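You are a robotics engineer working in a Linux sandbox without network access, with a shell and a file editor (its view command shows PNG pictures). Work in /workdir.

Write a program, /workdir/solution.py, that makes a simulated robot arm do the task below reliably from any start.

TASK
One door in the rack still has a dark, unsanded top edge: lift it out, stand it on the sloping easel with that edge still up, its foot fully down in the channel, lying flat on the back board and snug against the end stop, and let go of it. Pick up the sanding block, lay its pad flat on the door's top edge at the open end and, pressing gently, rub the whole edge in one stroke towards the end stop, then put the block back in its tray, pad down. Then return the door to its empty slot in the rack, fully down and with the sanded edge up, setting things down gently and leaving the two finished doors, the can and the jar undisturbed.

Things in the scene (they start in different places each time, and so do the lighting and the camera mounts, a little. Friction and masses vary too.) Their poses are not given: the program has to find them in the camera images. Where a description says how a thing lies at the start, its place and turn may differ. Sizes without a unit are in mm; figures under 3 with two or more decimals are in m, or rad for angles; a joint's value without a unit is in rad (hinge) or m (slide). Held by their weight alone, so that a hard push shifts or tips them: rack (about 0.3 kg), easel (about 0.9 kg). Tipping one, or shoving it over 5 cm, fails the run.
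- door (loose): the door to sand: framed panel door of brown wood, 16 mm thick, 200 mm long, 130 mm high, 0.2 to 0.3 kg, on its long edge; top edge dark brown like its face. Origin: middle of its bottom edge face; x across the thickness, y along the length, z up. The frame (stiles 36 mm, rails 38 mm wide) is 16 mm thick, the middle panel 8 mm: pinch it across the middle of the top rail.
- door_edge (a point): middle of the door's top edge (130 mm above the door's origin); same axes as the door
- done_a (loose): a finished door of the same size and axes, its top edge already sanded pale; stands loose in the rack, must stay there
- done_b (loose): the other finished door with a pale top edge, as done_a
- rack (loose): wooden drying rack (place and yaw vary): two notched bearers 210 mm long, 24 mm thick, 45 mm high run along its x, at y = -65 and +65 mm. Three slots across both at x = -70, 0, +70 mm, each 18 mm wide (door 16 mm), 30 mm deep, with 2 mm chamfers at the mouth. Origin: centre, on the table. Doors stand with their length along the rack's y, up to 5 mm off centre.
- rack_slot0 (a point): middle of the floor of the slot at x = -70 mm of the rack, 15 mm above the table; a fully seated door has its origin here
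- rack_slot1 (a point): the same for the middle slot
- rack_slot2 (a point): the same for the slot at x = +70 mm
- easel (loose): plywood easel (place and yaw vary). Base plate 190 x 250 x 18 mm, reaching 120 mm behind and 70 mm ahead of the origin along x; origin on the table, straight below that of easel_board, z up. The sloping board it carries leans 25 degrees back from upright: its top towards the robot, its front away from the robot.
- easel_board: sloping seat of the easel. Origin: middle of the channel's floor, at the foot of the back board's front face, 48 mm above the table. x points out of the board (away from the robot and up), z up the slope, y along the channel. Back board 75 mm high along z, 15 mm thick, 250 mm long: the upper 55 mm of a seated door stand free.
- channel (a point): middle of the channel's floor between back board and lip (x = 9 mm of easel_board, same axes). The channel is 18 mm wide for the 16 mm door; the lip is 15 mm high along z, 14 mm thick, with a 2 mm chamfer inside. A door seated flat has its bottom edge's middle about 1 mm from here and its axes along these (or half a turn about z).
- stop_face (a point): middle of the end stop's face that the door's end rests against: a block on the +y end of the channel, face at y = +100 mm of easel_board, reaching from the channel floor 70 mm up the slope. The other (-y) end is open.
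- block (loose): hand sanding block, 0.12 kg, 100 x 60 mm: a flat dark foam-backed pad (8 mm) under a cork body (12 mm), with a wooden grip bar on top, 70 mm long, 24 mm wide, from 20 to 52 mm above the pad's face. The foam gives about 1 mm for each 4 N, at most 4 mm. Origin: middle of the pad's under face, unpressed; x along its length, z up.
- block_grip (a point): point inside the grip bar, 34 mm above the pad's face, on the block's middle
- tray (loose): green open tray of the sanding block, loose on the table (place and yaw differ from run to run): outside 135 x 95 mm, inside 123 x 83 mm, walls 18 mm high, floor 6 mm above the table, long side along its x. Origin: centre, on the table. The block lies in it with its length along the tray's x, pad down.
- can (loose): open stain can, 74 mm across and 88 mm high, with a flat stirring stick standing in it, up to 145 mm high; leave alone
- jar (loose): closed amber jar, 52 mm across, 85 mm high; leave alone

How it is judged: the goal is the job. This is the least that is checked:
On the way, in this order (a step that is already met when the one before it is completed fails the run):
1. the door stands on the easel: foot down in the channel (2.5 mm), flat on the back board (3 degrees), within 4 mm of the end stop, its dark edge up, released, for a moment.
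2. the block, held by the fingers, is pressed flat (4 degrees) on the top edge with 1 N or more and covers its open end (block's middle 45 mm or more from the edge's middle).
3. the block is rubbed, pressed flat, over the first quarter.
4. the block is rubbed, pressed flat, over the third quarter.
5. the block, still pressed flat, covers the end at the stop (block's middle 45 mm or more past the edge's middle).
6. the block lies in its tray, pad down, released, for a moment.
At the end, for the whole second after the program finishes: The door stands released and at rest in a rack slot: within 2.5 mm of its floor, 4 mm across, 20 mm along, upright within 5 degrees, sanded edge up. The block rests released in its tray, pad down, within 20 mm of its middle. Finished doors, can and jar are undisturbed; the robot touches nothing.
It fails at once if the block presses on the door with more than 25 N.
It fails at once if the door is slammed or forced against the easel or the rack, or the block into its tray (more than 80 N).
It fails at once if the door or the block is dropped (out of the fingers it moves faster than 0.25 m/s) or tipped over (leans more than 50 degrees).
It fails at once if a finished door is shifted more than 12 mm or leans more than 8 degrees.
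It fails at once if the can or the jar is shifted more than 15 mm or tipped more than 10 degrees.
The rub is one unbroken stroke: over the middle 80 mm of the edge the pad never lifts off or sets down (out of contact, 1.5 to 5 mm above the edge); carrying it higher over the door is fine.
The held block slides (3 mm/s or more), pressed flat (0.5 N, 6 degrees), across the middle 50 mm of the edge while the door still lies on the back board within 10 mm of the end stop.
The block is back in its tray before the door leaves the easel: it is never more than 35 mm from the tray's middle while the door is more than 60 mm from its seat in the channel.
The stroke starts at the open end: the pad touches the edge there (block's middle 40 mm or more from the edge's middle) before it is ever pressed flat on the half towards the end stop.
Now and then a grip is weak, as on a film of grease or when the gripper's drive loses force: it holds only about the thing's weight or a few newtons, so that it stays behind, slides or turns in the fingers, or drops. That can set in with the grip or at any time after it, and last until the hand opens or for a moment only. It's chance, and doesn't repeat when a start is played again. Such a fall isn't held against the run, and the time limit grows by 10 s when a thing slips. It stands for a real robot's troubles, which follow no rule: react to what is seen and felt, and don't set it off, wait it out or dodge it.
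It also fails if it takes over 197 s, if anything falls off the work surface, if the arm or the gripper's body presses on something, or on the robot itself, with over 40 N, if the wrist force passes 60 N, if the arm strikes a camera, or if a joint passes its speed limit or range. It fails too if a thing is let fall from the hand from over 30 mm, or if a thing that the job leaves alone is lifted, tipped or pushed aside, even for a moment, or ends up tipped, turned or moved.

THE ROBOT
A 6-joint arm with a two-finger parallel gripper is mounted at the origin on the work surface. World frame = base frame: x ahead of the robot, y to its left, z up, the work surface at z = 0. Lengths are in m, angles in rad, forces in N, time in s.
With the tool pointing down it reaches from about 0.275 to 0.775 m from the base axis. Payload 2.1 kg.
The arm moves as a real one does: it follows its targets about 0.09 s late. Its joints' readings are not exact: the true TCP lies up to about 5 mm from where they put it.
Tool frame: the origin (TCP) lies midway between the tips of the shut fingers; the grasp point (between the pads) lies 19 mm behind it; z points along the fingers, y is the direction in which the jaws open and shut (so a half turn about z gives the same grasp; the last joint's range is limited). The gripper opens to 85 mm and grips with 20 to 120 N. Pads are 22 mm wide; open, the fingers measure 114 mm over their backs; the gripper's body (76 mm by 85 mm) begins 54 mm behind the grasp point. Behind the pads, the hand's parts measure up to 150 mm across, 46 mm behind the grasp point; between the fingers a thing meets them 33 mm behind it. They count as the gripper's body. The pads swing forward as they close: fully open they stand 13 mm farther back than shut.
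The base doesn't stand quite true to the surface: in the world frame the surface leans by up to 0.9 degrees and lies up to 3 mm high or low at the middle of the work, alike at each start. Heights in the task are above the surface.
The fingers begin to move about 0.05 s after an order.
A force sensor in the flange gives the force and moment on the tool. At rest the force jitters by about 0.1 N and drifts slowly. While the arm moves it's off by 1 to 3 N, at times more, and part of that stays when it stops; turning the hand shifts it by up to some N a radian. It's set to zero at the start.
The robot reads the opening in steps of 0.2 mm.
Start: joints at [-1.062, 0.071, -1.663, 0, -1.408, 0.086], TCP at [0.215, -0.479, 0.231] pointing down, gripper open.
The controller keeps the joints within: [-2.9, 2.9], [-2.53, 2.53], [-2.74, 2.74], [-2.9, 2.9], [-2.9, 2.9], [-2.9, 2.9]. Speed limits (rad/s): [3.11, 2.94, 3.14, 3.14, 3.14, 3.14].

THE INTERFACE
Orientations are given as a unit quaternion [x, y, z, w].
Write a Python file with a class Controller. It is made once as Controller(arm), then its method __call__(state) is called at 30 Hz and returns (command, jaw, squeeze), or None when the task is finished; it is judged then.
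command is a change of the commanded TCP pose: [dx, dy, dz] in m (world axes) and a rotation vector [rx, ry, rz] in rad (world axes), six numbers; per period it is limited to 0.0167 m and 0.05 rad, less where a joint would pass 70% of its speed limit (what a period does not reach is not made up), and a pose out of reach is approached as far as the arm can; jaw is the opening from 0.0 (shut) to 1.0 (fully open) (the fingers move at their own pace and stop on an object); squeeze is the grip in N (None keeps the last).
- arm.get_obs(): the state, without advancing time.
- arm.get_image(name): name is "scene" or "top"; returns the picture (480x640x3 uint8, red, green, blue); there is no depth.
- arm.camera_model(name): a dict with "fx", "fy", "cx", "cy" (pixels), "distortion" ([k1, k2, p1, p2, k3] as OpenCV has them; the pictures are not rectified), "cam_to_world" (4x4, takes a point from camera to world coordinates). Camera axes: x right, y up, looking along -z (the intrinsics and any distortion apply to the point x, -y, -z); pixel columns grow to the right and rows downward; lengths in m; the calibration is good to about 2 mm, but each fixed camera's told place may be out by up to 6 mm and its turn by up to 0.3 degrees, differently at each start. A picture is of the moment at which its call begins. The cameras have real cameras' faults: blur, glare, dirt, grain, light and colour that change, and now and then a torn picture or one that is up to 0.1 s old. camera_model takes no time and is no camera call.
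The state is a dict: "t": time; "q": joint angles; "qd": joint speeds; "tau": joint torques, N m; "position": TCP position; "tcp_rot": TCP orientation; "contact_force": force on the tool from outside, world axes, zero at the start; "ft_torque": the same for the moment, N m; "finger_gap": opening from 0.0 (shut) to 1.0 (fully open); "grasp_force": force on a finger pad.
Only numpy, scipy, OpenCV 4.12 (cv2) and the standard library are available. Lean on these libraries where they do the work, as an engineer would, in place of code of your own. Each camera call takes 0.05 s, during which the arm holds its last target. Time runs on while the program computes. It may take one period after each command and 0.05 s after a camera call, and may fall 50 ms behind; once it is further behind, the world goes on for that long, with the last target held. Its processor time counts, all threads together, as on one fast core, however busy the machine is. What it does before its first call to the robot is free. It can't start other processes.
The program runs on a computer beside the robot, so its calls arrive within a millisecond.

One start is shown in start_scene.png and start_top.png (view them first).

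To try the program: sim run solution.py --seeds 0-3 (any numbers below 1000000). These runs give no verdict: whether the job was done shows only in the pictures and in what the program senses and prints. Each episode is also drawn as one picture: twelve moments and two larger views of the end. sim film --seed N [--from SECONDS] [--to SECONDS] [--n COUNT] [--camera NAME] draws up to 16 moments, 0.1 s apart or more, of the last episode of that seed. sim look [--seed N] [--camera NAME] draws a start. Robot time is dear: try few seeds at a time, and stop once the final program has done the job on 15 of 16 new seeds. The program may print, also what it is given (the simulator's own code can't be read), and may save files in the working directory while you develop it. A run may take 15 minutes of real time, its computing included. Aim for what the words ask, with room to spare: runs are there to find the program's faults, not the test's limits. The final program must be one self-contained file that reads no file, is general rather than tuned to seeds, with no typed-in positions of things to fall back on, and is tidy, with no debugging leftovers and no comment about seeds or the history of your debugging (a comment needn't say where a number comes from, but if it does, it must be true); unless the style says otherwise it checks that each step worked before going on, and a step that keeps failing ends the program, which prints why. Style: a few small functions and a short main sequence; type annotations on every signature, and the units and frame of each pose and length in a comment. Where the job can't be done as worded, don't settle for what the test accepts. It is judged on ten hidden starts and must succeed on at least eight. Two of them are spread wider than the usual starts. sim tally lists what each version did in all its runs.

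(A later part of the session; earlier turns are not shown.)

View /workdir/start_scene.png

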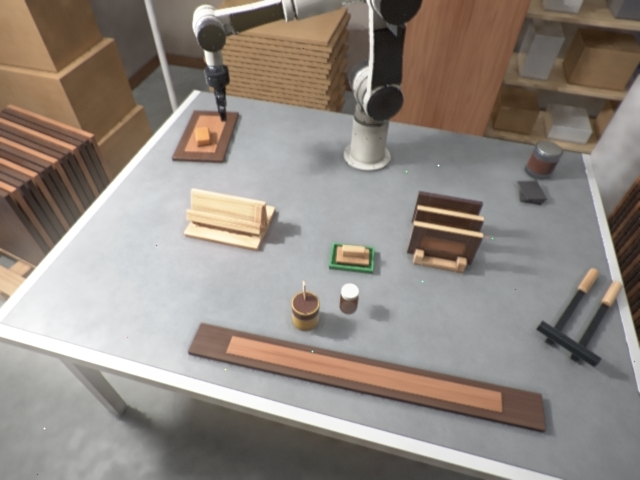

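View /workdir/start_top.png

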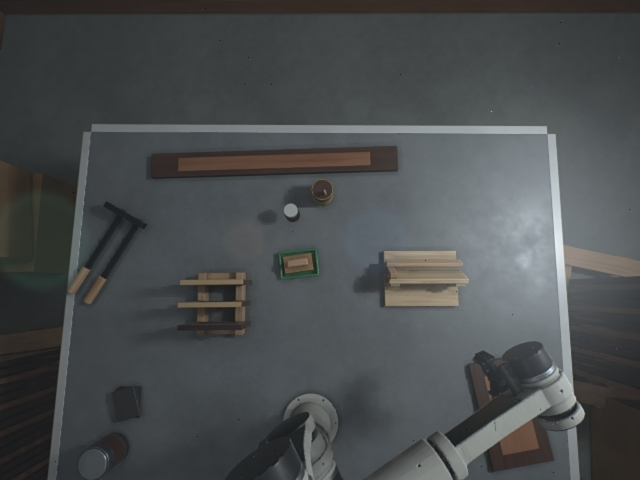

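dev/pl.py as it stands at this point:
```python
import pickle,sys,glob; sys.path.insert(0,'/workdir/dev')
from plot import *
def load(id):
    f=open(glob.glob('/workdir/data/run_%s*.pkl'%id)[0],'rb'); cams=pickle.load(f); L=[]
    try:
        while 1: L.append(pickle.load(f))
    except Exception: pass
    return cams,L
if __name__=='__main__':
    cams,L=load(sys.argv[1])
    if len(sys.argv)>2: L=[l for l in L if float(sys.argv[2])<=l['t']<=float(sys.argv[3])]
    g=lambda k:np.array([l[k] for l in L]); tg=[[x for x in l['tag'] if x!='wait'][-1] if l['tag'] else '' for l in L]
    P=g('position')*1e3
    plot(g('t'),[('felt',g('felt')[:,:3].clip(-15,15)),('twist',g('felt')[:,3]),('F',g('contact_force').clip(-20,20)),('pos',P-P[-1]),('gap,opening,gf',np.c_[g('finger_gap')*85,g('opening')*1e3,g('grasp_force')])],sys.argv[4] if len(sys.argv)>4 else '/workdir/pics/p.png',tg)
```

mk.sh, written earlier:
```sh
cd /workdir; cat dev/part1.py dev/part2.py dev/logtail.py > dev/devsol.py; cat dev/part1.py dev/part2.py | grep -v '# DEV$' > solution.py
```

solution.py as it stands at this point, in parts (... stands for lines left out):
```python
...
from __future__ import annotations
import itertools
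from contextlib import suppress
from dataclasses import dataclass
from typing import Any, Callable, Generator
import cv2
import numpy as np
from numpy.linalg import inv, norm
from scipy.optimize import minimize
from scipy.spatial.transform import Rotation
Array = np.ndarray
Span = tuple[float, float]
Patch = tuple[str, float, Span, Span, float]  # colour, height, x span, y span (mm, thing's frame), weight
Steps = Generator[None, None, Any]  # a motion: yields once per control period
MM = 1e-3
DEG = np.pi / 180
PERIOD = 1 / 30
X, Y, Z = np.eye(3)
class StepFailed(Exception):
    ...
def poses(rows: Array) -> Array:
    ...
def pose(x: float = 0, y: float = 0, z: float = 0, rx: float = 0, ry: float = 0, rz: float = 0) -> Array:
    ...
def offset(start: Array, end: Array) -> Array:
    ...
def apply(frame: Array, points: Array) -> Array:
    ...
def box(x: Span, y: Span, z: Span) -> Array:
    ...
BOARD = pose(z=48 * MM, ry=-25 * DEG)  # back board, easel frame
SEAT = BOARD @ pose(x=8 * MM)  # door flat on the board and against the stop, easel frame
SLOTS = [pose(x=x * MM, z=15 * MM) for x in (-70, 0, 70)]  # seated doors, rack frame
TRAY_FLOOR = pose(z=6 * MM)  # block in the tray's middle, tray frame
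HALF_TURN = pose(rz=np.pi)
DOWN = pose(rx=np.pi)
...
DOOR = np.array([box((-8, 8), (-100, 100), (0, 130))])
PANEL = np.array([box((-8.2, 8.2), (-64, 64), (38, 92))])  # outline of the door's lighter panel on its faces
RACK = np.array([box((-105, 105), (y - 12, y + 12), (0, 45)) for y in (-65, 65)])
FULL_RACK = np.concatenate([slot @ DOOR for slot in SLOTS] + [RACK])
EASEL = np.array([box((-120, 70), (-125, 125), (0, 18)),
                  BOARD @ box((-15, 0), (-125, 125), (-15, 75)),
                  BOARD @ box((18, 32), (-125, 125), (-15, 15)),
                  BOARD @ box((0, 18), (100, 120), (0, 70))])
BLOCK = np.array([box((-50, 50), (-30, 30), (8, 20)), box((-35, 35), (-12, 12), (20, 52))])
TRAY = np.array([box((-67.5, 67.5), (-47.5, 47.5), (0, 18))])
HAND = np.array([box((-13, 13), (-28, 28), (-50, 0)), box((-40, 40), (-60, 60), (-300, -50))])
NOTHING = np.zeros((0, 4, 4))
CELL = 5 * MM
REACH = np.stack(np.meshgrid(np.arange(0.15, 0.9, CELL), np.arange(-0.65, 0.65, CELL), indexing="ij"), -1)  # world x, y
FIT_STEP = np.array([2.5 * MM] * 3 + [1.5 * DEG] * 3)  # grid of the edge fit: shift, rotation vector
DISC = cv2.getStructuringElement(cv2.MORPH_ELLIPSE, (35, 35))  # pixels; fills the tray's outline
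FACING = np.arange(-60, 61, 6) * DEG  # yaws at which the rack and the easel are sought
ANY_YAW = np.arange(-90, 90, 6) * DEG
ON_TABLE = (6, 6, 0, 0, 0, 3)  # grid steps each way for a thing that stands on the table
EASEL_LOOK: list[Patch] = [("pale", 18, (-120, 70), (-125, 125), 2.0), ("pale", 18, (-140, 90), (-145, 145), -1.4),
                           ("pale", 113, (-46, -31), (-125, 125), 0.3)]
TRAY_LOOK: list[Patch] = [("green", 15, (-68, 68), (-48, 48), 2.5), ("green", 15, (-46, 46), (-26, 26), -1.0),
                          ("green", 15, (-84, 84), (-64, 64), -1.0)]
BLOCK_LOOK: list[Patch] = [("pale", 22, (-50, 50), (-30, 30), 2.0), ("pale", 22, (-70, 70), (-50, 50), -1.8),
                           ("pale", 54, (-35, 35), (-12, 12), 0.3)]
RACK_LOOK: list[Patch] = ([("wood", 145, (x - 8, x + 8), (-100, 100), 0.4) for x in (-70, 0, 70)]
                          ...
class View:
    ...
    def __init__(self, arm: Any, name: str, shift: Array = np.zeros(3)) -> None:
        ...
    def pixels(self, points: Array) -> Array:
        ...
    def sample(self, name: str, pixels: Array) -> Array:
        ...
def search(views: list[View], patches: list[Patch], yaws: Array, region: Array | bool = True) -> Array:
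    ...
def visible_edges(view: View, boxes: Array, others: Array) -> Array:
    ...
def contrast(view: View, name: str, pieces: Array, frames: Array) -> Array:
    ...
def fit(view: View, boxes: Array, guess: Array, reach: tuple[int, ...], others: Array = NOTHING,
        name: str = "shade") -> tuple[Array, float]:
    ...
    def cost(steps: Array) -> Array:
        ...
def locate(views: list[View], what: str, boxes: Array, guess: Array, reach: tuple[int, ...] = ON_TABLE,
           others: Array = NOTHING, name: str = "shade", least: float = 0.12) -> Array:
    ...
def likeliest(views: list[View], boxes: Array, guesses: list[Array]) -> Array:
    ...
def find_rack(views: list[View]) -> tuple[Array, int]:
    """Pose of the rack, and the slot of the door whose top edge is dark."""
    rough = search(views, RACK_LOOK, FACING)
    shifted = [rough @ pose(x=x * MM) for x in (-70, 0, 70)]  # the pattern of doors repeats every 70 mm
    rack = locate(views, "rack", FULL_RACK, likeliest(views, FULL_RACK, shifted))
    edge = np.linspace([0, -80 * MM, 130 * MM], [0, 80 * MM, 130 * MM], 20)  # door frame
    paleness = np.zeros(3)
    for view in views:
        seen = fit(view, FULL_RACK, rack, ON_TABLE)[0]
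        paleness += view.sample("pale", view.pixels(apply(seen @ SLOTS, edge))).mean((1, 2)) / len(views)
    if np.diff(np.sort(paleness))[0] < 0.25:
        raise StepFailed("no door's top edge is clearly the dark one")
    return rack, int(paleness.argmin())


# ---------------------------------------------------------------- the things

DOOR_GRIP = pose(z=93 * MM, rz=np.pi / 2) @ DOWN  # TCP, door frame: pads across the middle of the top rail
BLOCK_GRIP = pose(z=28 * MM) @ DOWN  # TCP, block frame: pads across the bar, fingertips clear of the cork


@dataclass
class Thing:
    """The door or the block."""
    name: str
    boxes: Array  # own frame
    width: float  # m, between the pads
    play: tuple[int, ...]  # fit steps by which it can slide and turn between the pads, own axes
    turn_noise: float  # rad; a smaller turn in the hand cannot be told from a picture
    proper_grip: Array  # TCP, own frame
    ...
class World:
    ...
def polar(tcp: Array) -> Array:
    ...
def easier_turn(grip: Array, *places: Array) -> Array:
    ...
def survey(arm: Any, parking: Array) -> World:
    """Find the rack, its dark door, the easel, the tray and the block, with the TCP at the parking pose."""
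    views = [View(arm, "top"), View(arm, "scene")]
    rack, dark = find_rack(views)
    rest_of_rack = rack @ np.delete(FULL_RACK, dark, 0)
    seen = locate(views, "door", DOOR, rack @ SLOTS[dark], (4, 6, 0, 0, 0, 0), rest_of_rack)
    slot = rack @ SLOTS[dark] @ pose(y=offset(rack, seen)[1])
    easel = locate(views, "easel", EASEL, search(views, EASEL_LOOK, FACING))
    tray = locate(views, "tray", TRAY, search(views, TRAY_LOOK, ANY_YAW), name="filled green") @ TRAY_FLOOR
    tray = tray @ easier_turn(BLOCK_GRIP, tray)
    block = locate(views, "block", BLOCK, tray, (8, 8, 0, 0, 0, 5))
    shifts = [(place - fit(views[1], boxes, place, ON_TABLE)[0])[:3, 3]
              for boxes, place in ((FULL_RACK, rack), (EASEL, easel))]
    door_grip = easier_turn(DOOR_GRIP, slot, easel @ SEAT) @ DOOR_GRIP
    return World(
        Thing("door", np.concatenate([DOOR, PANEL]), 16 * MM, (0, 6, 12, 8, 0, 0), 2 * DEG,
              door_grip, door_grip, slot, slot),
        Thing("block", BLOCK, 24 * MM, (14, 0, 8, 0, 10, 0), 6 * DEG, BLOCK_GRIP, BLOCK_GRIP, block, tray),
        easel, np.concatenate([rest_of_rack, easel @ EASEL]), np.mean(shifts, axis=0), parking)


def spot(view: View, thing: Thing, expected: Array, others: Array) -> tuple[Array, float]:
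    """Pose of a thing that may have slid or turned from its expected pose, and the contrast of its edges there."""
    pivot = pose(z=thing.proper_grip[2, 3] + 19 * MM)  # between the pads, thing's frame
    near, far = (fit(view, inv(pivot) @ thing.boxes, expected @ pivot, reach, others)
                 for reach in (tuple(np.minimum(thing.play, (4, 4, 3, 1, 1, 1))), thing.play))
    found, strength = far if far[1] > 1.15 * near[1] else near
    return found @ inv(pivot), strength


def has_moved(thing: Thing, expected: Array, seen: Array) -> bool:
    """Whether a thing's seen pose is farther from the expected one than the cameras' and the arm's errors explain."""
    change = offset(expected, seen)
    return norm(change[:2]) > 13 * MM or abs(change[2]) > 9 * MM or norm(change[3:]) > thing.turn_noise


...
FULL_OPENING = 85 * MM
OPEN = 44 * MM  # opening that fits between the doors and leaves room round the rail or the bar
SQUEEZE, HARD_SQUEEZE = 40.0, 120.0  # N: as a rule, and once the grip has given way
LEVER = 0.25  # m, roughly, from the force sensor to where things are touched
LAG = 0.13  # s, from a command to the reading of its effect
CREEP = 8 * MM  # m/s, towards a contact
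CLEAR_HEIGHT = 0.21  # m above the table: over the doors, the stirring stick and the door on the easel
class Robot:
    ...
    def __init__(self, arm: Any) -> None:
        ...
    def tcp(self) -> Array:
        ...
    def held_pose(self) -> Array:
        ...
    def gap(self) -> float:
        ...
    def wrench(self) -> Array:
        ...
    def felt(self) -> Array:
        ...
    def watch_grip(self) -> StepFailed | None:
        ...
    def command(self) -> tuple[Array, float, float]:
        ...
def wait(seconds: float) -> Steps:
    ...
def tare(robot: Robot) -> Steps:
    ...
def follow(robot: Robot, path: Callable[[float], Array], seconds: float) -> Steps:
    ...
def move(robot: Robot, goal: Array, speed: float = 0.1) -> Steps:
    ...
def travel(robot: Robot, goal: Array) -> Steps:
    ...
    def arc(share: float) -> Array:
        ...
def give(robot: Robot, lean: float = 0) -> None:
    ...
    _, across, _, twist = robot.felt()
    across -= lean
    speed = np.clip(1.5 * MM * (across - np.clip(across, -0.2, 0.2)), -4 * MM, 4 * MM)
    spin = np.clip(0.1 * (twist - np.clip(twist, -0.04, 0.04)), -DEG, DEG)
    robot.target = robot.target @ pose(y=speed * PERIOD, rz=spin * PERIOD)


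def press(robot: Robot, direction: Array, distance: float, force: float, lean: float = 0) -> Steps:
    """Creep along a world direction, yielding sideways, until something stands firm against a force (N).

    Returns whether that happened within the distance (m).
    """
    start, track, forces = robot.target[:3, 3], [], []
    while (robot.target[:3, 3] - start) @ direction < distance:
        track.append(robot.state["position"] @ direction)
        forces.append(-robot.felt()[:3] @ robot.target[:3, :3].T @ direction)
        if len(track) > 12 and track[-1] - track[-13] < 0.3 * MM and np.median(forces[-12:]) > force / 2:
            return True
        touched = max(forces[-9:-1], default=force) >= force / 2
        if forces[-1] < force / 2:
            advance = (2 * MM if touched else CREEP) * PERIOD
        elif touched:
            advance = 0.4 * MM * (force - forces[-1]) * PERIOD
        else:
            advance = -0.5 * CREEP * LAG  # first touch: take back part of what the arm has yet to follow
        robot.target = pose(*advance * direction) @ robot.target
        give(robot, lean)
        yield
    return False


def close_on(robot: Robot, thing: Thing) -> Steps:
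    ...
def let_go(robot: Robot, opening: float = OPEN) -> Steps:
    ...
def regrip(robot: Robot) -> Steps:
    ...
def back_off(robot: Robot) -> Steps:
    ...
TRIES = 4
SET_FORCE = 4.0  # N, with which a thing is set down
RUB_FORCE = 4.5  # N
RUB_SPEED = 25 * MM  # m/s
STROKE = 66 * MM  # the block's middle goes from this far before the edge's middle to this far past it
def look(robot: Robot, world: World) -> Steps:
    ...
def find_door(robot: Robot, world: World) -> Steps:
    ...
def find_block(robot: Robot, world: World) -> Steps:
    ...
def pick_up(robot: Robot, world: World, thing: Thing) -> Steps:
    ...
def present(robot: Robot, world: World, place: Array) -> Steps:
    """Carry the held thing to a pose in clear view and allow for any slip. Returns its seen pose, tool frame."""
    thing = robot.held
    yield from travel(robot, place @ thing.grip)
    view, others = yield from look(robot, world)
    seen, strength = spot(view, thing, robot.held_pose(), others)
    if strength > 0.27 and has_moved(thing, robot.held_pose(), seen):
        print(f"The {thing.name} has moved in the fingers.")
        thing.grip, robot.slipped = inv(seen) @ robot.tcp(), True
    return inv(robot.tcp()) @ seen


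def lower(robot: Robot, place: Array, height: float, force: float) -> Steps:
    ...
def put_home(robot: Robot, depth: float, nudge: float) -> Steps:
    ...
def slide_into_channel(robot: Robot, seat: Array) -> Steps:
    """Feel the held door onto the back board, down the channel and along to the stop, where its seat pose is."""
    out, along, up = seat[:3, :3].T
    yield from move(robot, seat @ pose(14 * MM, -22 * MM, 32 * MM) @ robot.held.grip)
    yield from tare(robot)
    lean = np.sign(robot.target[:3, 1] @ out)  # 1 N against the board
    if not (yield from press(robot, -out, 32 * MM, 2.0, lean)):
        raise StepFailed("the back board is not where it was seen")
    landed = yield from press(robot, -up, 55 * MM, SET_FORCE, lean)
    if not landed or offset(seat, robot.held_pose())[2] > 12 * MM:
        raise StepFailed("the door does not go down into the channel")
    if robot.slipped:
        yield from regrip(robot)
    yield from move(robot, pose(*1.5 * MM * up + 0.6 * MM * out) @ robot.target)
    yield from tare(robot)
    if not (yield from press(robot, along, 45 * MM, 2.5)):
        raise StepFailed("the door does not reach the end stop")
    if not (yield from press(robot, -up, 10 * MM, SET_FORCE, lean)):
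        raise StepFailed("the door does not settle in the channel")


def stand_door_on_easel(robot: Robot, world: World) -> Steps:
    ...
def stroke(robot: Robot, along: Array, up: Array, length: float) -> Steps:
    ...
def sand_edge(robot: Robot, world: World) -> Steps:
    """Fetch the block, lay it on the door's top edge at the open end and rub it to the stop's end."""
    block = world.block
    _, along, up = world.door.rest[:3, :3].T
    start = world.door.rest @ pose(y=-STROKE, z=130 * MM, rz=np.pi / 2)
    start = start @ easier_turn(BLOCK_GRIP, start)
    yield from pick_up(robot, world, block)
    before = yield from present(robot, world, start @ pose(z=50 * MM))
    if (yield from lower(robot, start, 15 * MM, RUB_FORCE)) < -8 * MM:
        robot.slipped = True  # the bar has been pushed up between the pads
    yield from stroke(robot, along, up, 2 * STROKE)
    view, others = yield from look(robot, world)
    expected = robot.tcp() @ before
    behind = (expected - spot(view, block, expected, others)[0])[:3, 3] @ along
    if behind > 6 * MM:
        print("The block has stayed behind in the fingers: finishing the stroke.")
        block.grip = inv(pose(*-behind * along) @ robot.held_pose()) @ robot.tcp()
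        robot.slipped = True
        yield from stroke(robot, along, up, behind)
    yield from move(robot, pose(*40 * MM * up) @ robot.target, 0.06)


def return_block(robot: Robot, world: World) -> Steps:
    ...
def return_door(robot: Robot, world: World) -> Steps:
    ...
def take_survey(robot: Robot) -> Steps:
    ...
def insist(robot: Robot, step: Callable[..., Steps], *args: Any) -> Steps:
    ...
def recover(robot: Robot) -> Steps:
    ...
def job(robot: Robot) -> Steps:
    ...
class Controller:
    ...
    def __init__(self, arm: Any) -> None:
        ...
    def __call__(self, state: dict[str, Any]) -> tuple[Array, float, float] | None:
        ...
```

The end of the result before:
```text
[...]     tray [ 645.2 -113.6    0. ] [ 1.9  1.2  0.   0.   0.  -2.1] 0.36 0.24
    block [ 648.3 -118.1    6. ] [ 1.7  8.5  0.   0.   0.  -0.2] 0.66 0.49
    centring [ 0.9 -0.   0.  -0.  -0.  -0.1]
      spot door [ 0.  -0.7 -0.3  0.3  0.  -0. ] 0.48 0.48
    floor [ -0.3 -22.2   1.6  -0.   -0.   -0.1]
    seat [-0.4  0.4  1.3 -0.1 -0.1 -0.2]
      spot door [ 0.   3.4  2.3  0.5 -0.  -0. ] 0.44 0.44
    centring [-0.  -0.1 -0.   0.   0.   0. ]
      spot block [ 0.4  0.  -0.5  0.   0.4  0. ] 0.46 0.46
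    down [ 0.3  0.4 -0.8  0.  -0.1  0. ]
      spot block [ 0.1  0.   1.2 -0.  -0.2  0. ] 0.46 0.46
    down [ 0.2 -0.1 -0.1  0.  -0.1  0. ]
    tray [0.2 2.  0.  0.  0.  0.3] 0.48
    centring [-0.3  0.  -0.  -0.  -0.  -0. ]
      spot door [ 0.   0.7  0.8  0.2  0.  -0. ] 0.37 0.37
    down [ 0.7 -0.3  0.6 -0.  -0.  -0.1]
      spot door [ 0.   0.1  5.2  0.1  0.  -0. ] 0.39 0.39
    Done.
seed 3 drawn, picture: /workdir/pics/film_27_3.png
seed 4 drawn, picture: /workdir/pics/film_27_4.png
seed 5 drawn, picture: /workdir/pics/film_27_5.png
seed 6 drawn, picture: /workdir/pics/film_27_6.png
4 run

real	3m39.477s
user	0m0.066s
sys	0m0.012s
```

```bash
cd /workdir; python3 dev/pl.py 20609 0 96; cat > dev/tb.py <<'E'
exec(open('/workdir/dev/th.py').read().split('rng=')[0])
rng=np.random.default_rng(0); res={}
PAD=np.array([box((-50,50),(-30,30),(0,8))])
ims=[]
for id in sys.argv[1:]:
    cams,L=load(id); a=A(cams,L[0]['ims']); w=survey(a,np.eye(4))
    E=[i for i,l in enumerate(L) if l['ims'] and i>20]
    for k in (2,3):
        if id[0]=='2': k+=0
        l=L[E[k]]; l2=L[E[k]+2] if id[0]=='1' and k==2 else l
        v=View(A(cams,l['ims']),'scene',w.scene_shift); tcp=pose(*l2['position'],*Rotation.from_quat(l2['tcp_rot']).as_rotvec()); o=np.concatenate([w.fixtures,tcp@HAND])
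        sh=v.maps['shade']; v.maps['warm']=sh[...,1].copy(); v.maps['wc']=np.clip(sh[...,1],0,.7)
        g=tcp@inv(BLOCK_GRIP); g=g if g[1,0]>0 else g@HALF_TURN; P=pose(z=.047)
        for m in('shade','pale','warm','wc'):
          for bn,B in(('b',BLOCK),('pad',np.concatenate([BLOCK,PAD])),('padhide',BLOCK)):
            oo=np.concatenate([o,g@PAD]) if bn=='padhide' else o
            r=fit(v,inv(P)@B,g@P,(10,0,6,0,6,0),oo,m); res.setdefault((m,bn),[]).append(np.r_[(offset(g@P,r[0])*U)[[0,2,4]],r[1]])
for k,v in res.items():
    v=np.array(v); d=v[1::2]-v[::2]; print(k,'mean',v.mean(0),'sd',v.std(0),'max',np.abs(v).max(0),'diff sd',d.std(0)[:3],'max',np.abs(d).max(0)[:3],'min c %.2f'%v[:,3].min())
E
OMP_NUM_THREADS=1 python3 dev/tb.py 10540 12970 12971 12968 20605 20604 20607 20609
```

View /workdir/pics/p.png

```text
Traceback (most recent call last):
  File "/workdir/dev/tb.py", line 6, in <module>
    cams,L=load(id); a=A(cams,L[0]['ims']); w=survey(a,np.eye(4))
                                              ~~~~~~^^^^^^^^^^^^^
  File "/workdir/solution.py", line 286, in survey
    views = [View(arm, "top"), View(arm, "scene")]
             ~~~~^^^^^^^^^^^^
  File "/workdir/solution.py", line 121, in __init__
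    raw = np.median([arm.get_image(name) for _ in range(3)], axis=0).astype(np.uint8)
                     ~~~~~~~~~~~~~^^^^^^
  File "<string>", line 9, in get_image
IndexError: list index out of range
```

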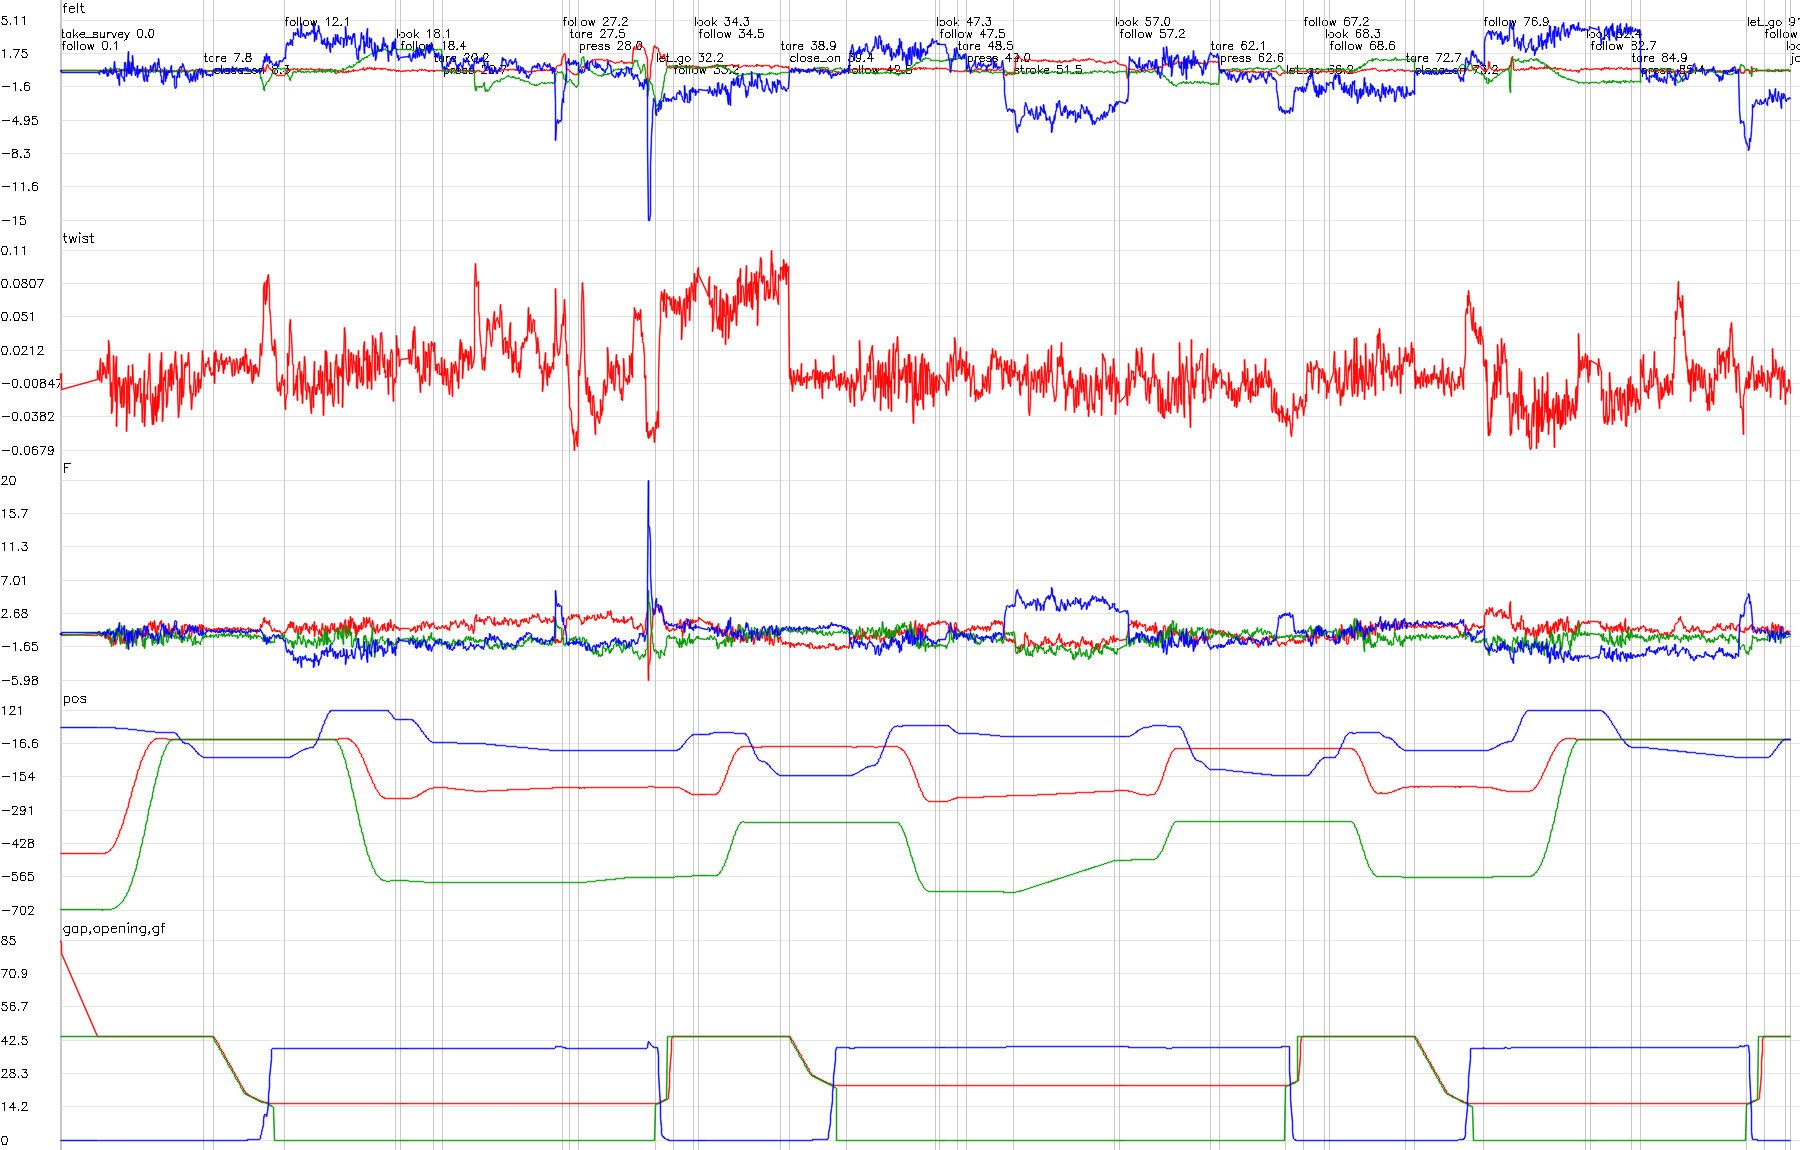

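```bash
cd /workdir; python3 dev/pl.py 20609 20 34; sed -i "s/a=A(cams,L\[0\]\['ims'\])/a=A(cams,[l for l in L if l['ims']][0]['ims'])/" dev/tb.py; OMP_NUM_THREADS=1 python3 dev/tb.py 10540 12970 12971 12968 20605 20604 20607 20609
```

View /workdir/pics/p.png

```text
('shade', 'b') mean [ 1.9 -4.1  0.9  0.4] sd [4.7 4.8 2.1 0. ] max [10.7 13.4  4.1  0.5] diff sd [1.8 3.1 1.9] max [ 3.7 12.8  6.3] min c 0.38
('shade', 'pad') mean [2.5 1.2 1.7 0.4] sd [5.2 4.  2.7 0. ] max [12.5  7.2  7.5  0.5] diff sd [1.5 2.8 3. ] max [ 5.1  9.1 10.4] min c 0.40
('shade', 'padhide') mean [ 1.9 -4.1  0.9  0.4] sd [4.7 4.8 2.1 0. ] max [10.7 13.4  4.1  0.5] diff sd [1.8 3.1 1.9] max [ 3.7 12.8  6.3] min c 0.38
('pale', 'b') mean [1.  2.  0.4 0.4] sd [4.8 2.7 1.6 0. ] max [12.2  6.   4.2  0.5] diff sd [2.6 1.3 2.2] max [3.8 2.3 3.7] min c 0.33
('pale', 'pad') mean [-3.5  4.6 -1.9  0.4] sd [8.  3.5 2.3 0. ] max [24.5  9.7  7.3  0.4] diff sd [5.2 2.5 3.6] max [16.8  4.1  5.6] min c 0.31
('pale', 'padhide') mean [1.  2.  0.4 0.4] sd [4.8 2.7 1.6 0. ] max [12.2  6.   4.2  0.5] diff sd [2.6 1.3 2.2] max [3.8 2.3 3.7] min c 0.33
('warm', 'b') mean [0.9 0.9 2.3 0.3] sd [8.7 4.3 3.2 0. ] max [27.2  7.8  9.8  0.4] diff sd [10.1  2.4  4. ] max [30.7  7.3  8. ] min c 0.27
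('warm', 'pad') mean [1.3 3.8 0.8 0.3] sd [4.9 2.8 1.6 0. ] max [9.8 7.9 3.3 0.4] diff sd [2.7 1.2 2.1] max [7.5 2.9 3.8] min c 0.28
('warm', 'padhide') mean [0.9 0.9 2.3 0.3] sd [8.7 4.3 3.2 0. ] max [27.2  7.8  9.8  0.4] diff sd [10.1  2.4  4. ] max [30.7  7.3  8. ] min c 0.27
('wc', 'b') mean [ 1.6 -0.1  1.8  0.3] sd [5.7 3.9 3.5 0. ] max [12.3  7.4  9.9  0.3] diff sd [3.2 4.8 3.6] max [ 8.1 12.3  8.7] min c 0.24
('wc', 'pad') mean [1.1 3.6 0.7 0.3] sd [4.9 2.7 1.4 0. ] max [10.2  7.3  3.3  0.4] diff sd [0.8 1.3 2.1] max [2.1 2.3 4.1] min c 0.26
('wc', 'padhide') mean [ 1.6 -0.1  1.8  0.3] sd [5.7 3.9 3.5 0. ] max [12.3  7.4  9.9  0.3] diff sd [3.2 4.8 3.6] max [ 8.1 12.3  8.7] min c 0.24
```

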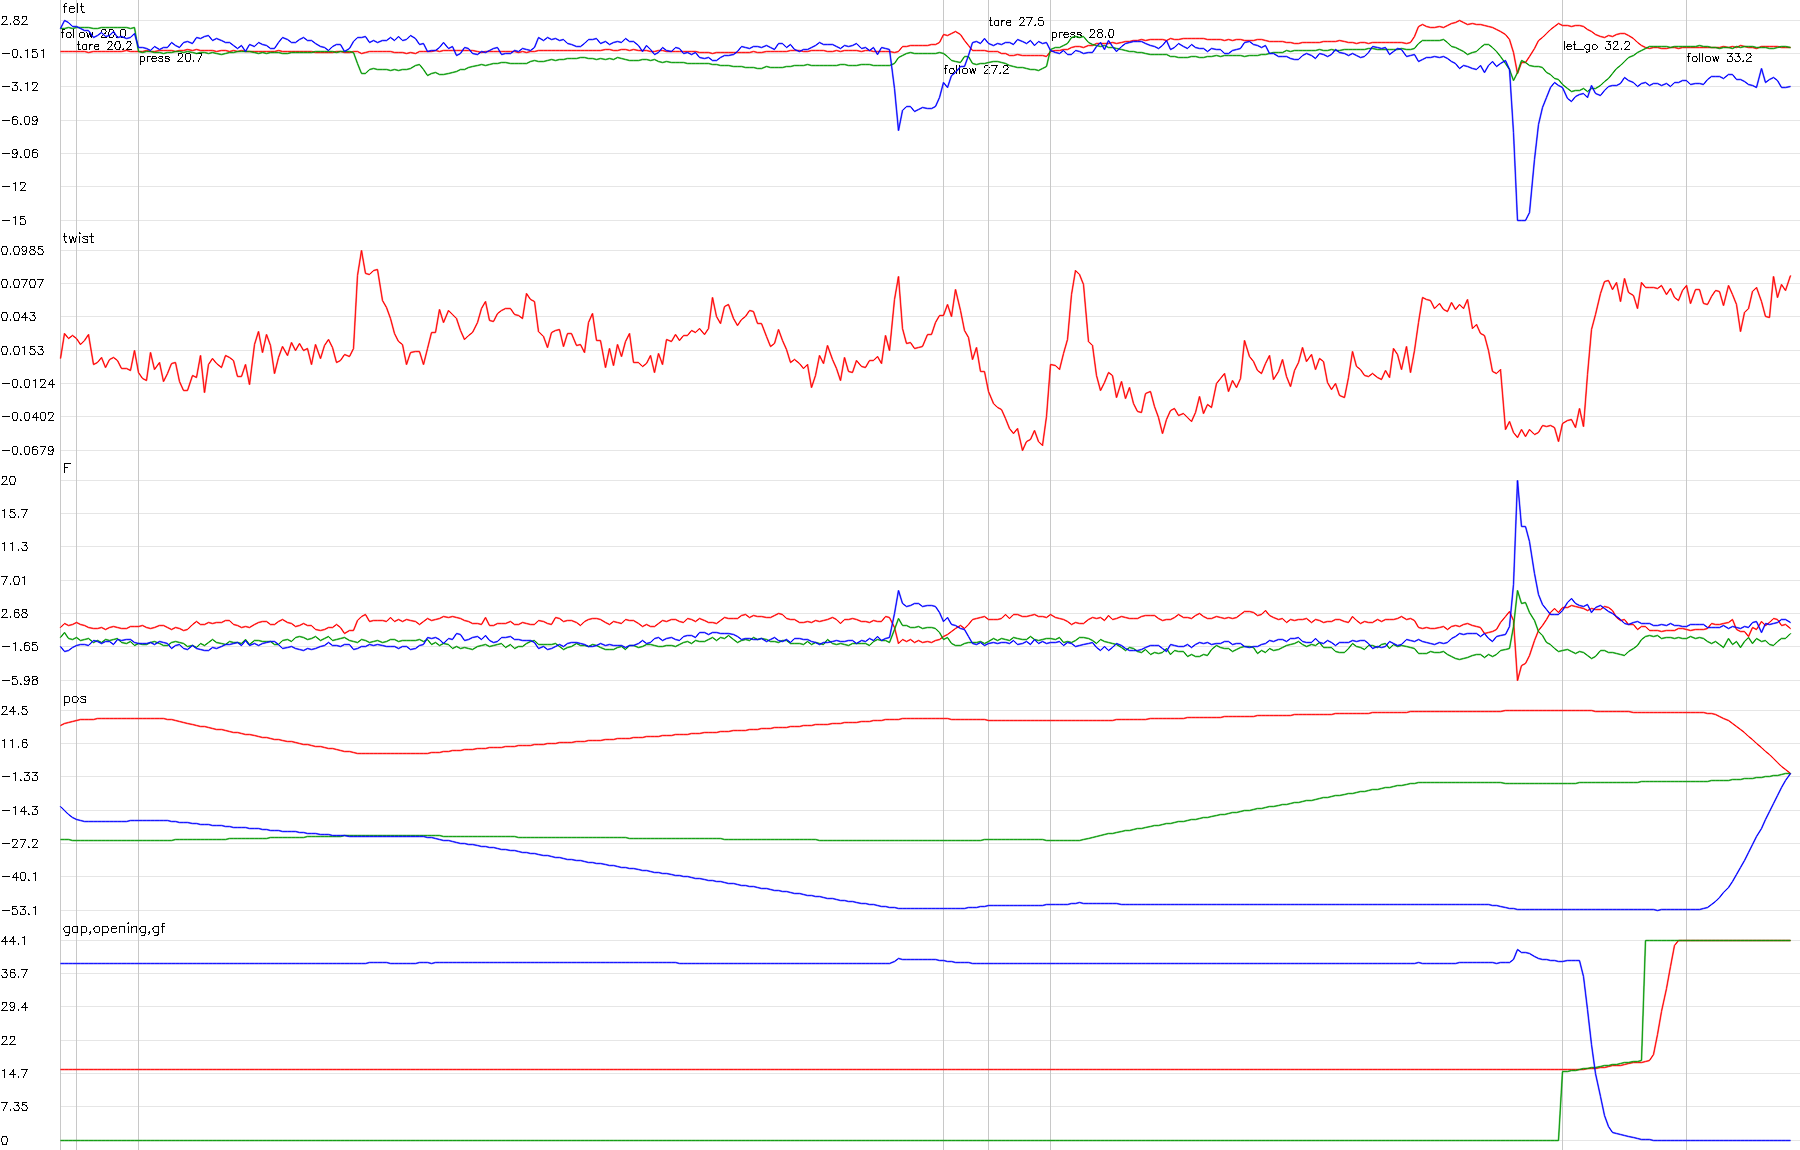

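```bash
cd /workdir; python3 - <<'E'
p='/workdir/dev/part2.py'; s=open(p).read()
def rep(a,b):
    global s
    assert a in s,a
    s=s.replace(a,b)
rep('''    width: float  # m, between''','''    shows_in: str  # the View map in which its edges show best when it is held
    width: float  # m, between''')
rep('''    turn_noise: float  # rad; a smaller turn in the hand cannot be told from a picture
''','''    noise: tuple[float, float, float]  # shift sideways (m), shift up (m) and turn (rad) too small to tell by sight
''')
rep('''        Thing("door", np.concatenate([DOOR, PANEL]), 16 * MM, (0, 6, 12, 8, 0, 0), 2 * DEG,
              door_grip, door_grip, slot, slot),
        Thing("block", BLOCK, 24 * MM, (14, 0, 8, 0, 10, 0), 6 * DEG, BLOCK_GRIP, BLOCK_GRIP, block, tray),''',
'''        Thing("door", np.concatenate([DOOR, PANEL]), "shade", 16 * MM, (0, 7, 12, 8, 0, 0), (10 * MM, 9 * MM, 2 * DEG),
              door_grip, door_grip, slot, slot),
        Thing("block", BLOCK, "pale", 24 * MM, (14, 0, 8, 0, 10, 0), (15 * MM, 9 * MM, 6 * DEG),
              BLOCK_GRIP, BLOCK_GRIP, block, tray),''')
rep("expected @ pivot, reach, others)","expected @ pivot, reach, others, thing.shows_in)")
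rep("norm(change[:2]) > 13 * MM or abs(change[2]) > 9 * MM or norm(change[3:]) > thing.turn_noise","any(np.greater([norm(change[:2]), abs(change[2]), norm(change[3:])], thing.noise))")
rep("force: float, lean: float = 0) -> Steps:\n    \"\"\"Creep","force: float, lean: float = 0, speed: float = CREEP) -> Steps:\n    \"\"\"Creep")
rep("Creep along a world direction, yielding","Creep (m/s) along a world direction, yielding")
rep("touched else CREEP)","touched else speed)"); rep("-0.5 * CREEP * LAG","-0.5 * speed * LAG")
rep('''0.6 * MM * out) @ robot.target)
    yield from tare(robot)
    if not (yield from press(robot, along, 45 * MM, 2.5)):
        raise StepFailed("the door does not reach the end stop")
    if not (yield from press(robot, -up, 10 * MM, SET_FORCE, lean)):''','''0.6 * MM * out) @ robot.target)
    if not (yield from press(robot, along, 45 * MM, 3.5)):
        raise StepFailed("the door does not reach the end stop")
    yield from move(robot, pose(*-0.7 * MM * along) @ robot.target)  # eases the stop's friction off the door
    if not (yield from press(robot, -up, 10 * MM, SET_FORCE, lean, 3 * MM)):''')
rep("if behind > 6 * MM","if behind > 7 * MM")
rep("if strength > 0.27 and has_moved","if strength > 0.25 and has_moved")
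open(p,'w').write(s)
E
cat > dev/inject.py <<'E'


# ---- development fault injection
SC=None
_pick=pick_up; _n={'door':0,'block':0}
def pick_up(robot, world, thing):
    if robot.held is thing: return
    _n[thing.name]+=1; key=(thing.name,_n[thing.name]); robot.key=key
    d=SC.get(('skew',)+key); g=thing.proper_grip
    if d is not None: thing.proper_grip=g@pose(*d)
    try: yield from _pick(robot,world,thing)
    finally: thing.proper_grip=g
    if d is not None: thing.grip=g; print('INJECT skew',key,d)
_B2=Controller
SCS=[{('stay','door',1):1,('stay','block',1):1,('stay','door',3):1,('weak',):60},
     {('skew','door',1):(.008,0,-.016,0,.1,0),('skew','block',1):(.012,0,-.006,0,.12,0),('skew','door',2):(-.006,0,-.018,0,-.09,0)},
     {('lag',):70,('weaklift','door',1):1,('weaklift','door',3):1},
     {('weakcarry','door',1):1,('weakcarry','block',1):1,('weakcarry','door',2):1}]
class Controller(_B2):
    def __init__(s,arm):
        global SC
        super().__init__(arm); s.robot.key=None; s.k=0; s.mode=None; s.done=set()
        for i in range(99):
            try: os.close(os.open('/workdir/data/lock%d'%i,os.O_CREAT|os.O_EXCL)); break
            except OSError: pass
        SC=SCS[i%len(SCS)]; print('SCENARIO',SC)
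    def __call__(s,st):
        r=s.robot; st=dict(st); g=s.steps; tag=[]
        while g is not None and hasattr(g,'gi_code'): tag.append(g.gi_code.co_name); g=g.gi_yieldfrom
        def start(k,m):
            if k in SC and k not in s.done: s.done.add(k); s.mode=m; s.z=st['position'][2]; s.t0=st['t']; s.gap=st['finger_gap']; print('INJECT',k,round(st['t'],1))
        if r.held and r.key:
            start(('stay',)+r.key,'stay')
            if st['position'][2]>r.held.rest[2,3]+r.held.grip[2,3]+.012: start(('weaklift',)+r.key,'weak')
            if st['position'][2]>.22: start(('weakcarry',)+r.key,'weak')
        if 'stroke' in tag:
            s.k+=1
            if s.k==SC.get(('weak',)): start(('weak',),'weak')
            if s.k==SC.get(('lag',)): start(('lag',),'lag')
        if s.mode=='weak':
            st['grasp_force']=13.
            if not r.held: s.mode=None
        if s.mode=='stay' and st['position'][2]>s.z+.036: s.mode=None; s.blank=1
        if s.mode=='lag' and st['t']>s.t0+.9: s.mode=None; s.fake=st['t']+.5
        if s.mode in('stay','lag') or st['t']<getattr(s,'fake',0): st['grasp_force']=40.; st['finger_gap']=s.gap
        if getattr(s,'blank',0): st['finger_gap']=0; s.blank=0
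        out=super().__call__(st)
        if out and s.mode in('stay','lag'): out=(out[0],s.gap+(.004 if s.mode=='stay' else .0012)/.085,out[2])
        return out
E
echo 'cat dev/devsol.py dev/inject.py > dev/injsol.py; rm -f data/lock*' >> dev/mk.sh; sh dev/mk.sh; time sim run dev/injsol.py --seeds 7-10 | grep -Ev '^    (rack|pale|door|easel|tray \[ ?[0-9]{3})'
```

```text
seed 7: ran (144.15 s, 5.07 s of it while the program computed)
  peaks (forces smoothed over 0.04 s; joint_speed as a share of its limit): {'wrist_N': 12.26, 'joint_speed': 0.39}
  printed:
    log 29898_39972
    SCENARIO {('lag',): 70, ('weaklift', 'door', 1): 1, ('weaklift', 'door', 3): 1}
    block [458.   44.5   6. ] [-6.6  1.6  0.   0.   0.   1. ] 0.68 0.5
    centring [ 2.6 -0.   0.  -0.  -0.   0. ]
    INJECT ('weaklift', 'door', 1) 14.6
    22.3 s, stand_door_on_easel: the grip on the door is weak.
    centring [ 0.3  0.  -0.  -0.   0.  -0. ]
      spot door [-0.   3.1 -0.1  0.2 -0.  -0. ] 0.47 0.47
    floor [  2.7 -22.2   2.8   0.   -0.   -0.2]
    seat [ 3.1 -3.   2.6  0.  -0.  -0.2]
      spot door [ 0.  -0.1 -0.1 -0.   0.   0. ] 0.42 0.42
    centring [-0.   0.1 -0.  -0.   0.   0. ]
      spot block [-1.7 -0.   3.2 -0.   1.5 -0. ] 0.47 0.47
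    down [ 0.2  0.2 -1.2 -0.  -0.   0. ]
    INJECT ('lag',) 75.0
    The grip on the block gave way: gripping it afresh.
    The grip on the block gave way: gripping it afresh.
      spot block [ 4.2  0.  -0.7 -0.  -1.1 -0. ] 0.5 0.5
    down [ 0.2  0.  -1.9 -0.  -0.   0. ]
    tray [ 4.9 -2.2  0.   0.   0.  -2.8] 0.47
    centring [-0.4  0.   0.   0.  -0.   0. ]
    INJECT ('weaklift', 'door', 3) 111.0
    118.5 s, return_door: the grip on the door is weak.
    centring [-0.3 -0.   0.  -0.   0.   0. ]
      spot door [-0.   0.7 -0.2 -0.3  0.   0. ] 0.44 0.44
    down [ 0.2 -0.1  1.4  0.  -0.   0. ]
      spot door [ 0.   0.9 -0.8  0.4 -0.  -0. ] 0.44 0.44
    Done.
seed 8: ran (106.21 s, 5.36 s of it while the program computed)
  peaks (forces smoothed over 0.04 s; joint_speed as a share of its limit): {'wrist_N': 9.88, 'joint_speed': 0.32}
  printed:
    log 29900_43483
    SCENARIO {('skew', 'door', 1): (0.008, 0, -0.016, 0, 0.1, 0), ('skew', 'block', 1): (0.012, 0, -0.006, 0, 0.12, 0), ('skew', 'door', 2): (-0.006, 0, -0.018, 0, -0.09, 0)}
    block [587.2 -50.5   6. ] [ 9.5  9.   0.   0.   0.  -0.5] 0.73 0.48
    centring [-1.6 -0.   0.  -0.  -0.   0. ]
    INJECT skew ('door', 1) (0.008, 0, -0.016, 0, 0.1, 0)
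      spot door [  0.   22.5 -17.4   5.1   0.   -0. ] 0.38 0.46
    The door has moved in the fingers.
    floor [ -0.4 -22.2   3.4  -0.   -0.   -0. ]
    The grip on the door gave way: gripping it afresh.
    seat [-0.9  2.   3.6 -0.1 -0.  -0. ]
      spot door [-0.   1.6  0.3 -0.1 -0.  -0. ] 0.43 0.43
    centring [-0. -0.  0. -0. -0.  0.]
    INJECT skew ('block', 1) (0.012, 0, -0.006, 0, 0.12, 0)
      spot block [-19.9   0.   -5.   -0.    6.7  -0. ] 0.31 0.42
    The block has moved in the fingers.
    down [ 0.3  0.3 -2.1  0.  -0.1  0. ]
    The grip on the block gave way: gripping it afresh.
      spot block [-1.7  0.  -2.4  0.   2.3 -0. ] 0.43 0.43
    down [ 0.3 -0.1 -0.3 -0.  -0.1  0. ]
    tray [ 4.5  1.8 -0.  -0.   0.  -0.6] 0.49
    centring [-1.2  0.   0.  -0.  -0.   0. ]
    INJECT skew ('door', 2) (-0.006, 0, -0.018, 0, -0.09, 0)
      spot door [  0.  -18.1 -22.5  -5.3   0.   -0. ] 0.37 0.47
    The door has moved in the fingers.
    down [-0.8 -0.1 -6.  -0.  -0.   0. ]
      spot door [-0.  -2.  -8.   0.1 -0.  -0. ] 0.49 0.49
    Done.
seed 9: ran (151.44 s, 4.86 s of it while the program computed)
  peaks (forces smoothed over 0.04 s; joint_speed as a share of its limit): {'wrist_N': 10.57, 'joint_speed': 0.25}
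  printed:
    log 29901_41321
    SCENARIO {('stay', 'door', 1): 1, ('stay', 'block', 1): 1, ('stay', 'door', 3): 1, ('weak',): 60}
    block [553.7  68.3   6. ] [ 3.7  4.2  0.   0.   0.  -0.7] 0.62 0.54
    INJECT ('stay', 'door', 1) 12.4
    centring [-1.5 -0.   0.   0.   0.   0.1]
    13.5 s, stand_door_on_easel: the door slipped out of the fingers.
      spot door [ 0.   1.9  0.5  1.2 -0.  -0. ] 0.36 0.36
    centring [-0.2  0.   0.   0.  -0.   0. ]
      spot door [ 0.  -0.1 -4.6  0.5  0.   0. ] 0.49 0.49
    floor [ -2.7 -22.5   2.9  -0.1  -0.   -0.1]
    seat [-2.6 -1.2  2.9 -0.1 -0.  -0.2]
      spot door [ 0.   0.2 -0.8  0.2 -0.  -0. ] 0.42 0.42
    INJECT ('stay', 'block', 1) 56.3
    centring [ 0.   0.2  0.  -0.   0.   0. ]
    57.5 s, sand_edge: the block slipped out of the fingers.
    block [556.9  69.    6. ] [ 3.5  5.1  0.  -0.  -0.  -0.1] 0.62 0.53
    centring [ 0.   0.3 -0.   0.  -0.  -0. ]
      spot block [-7.6 -0.  -2.4  0.  -0.   0. ] 0.42 0.42
    down [ 0.2  0.2  0.2 -0.  -0.   0. ]
    INJECT ('weak',) 88.2
    The grip on the block gave way: gripping it afresh.
      spot block [ 0.8  0.   1.6 -0.  -1.3  0. ] 0.48 0.48
    down [-0.1 -0.1 -0.3 -0.  -0.   0. ]
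    tray [-1.  -5.6  0.  -0.   0.   1.7] 0.51
    INJECT ('stay', 'door', 3) 121.6
    centring [-0.7  0.   0.  -0.  -0.   0.1]
    123.1 s, return_door: the door slipped out of the fingers.
      spot door [ 0.   9.1 -1.5 -0.2 -0.   0. ] 0.43 0.43
    centring [-2.7  0.   0.   0.   0.  -0. ]
      spot door [ 0.  -0.8 -0.3  0.4  0.  -0. ] 0.4 0.4
    down [ 0.1 -0.2 -2.2 -0.  -0.   0. ]
      spot door [-0.  -0.2  0.4  1.  -0.  -0. ] 0.35 0.35
    Done.
seed 10: ran (111.49 s, 3.57 s of it while the program computed)
  peaks (forces smoothed over 0.04 s; joint_speed as a share of its limit): {'wrist_N': 8.61, 'joint_speed': 0.38}
  printed:
    log 29902_43962
    SCENARIO {('weakcarry', 'door', 1): 1, ('weakcarry', 'block', 1): 1, ('weakcarry', 'door', 2): 1}
    block [550.8  -1.8   6. ] [-1.  10.2  0.   0.   0.  -0. ] 0.65 0.54
    centring [-0.  0.  0.  0.  0. -0.]
    INJECT ('weakcarry', 'door', 1) 14.3
      spot door [-0.   4.1 -1.5  0.3 -0.   0. ] 0.44 0.44
    floor [  1.2 -22.1   3.    0.   -0.    0. ]
    The grip on the door gave way: gripping it afresh.
    seat [ 1.6 -1.2  3.3  0.  -0.  -0. ]
      spot door [-0.   2.   1.5  0.8 -0.   0. ] 0.44 0.44
    centring [-0. -0. -0. -0.  0.  0.]
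    INJECT ('weakcarry', 'block', 1) 53.0
      spot block [-1.5  0.  -2.9 -0.  -1.3 -0. ] 0.39 0.39
    down [ 0.3  0.3 -0.8  0.  -0.1  0. ]
    The grip on the block gave way: gripping it afresh.
      spot block [-1.5  0.  -0.9  0.   1.1 -0. ] 0.44 0.44
    down [ 0.3 -0.  -0.2  0.  -0.1  0. ]
    tray [ 1.4  4.2  0.  -0.   0.  -0.9] 0.53
    centring [-0.8  0.  -0.  -0.   0.  -0. ]
    INJECT ('weakcarry', 'door', 2) 94.8
      spot door [-0.   0.5 -3.3  0.   0.   0. ] 0.38 0.38
    down [ 0.2  0.   1.7  0.1 -0.   0. ]
      spot door [ 0.  -0.1 -0.3 -0.1  0.  -0. ] 0.35 0.35
    Done.
seed 7 drawn, picture: /workdir/pics/film_31_7.png
seed 8 drawn, picture: /workdir/pics/film_31_8.png
seed 9 drawn, picture: /workdir/pics/film_31_9.png
seed 10 drawn, picture: /workdir/pics/film_31_10.png
4 run

real	4m27.477s
user	0m0.053s
sys	0m0.011s
```

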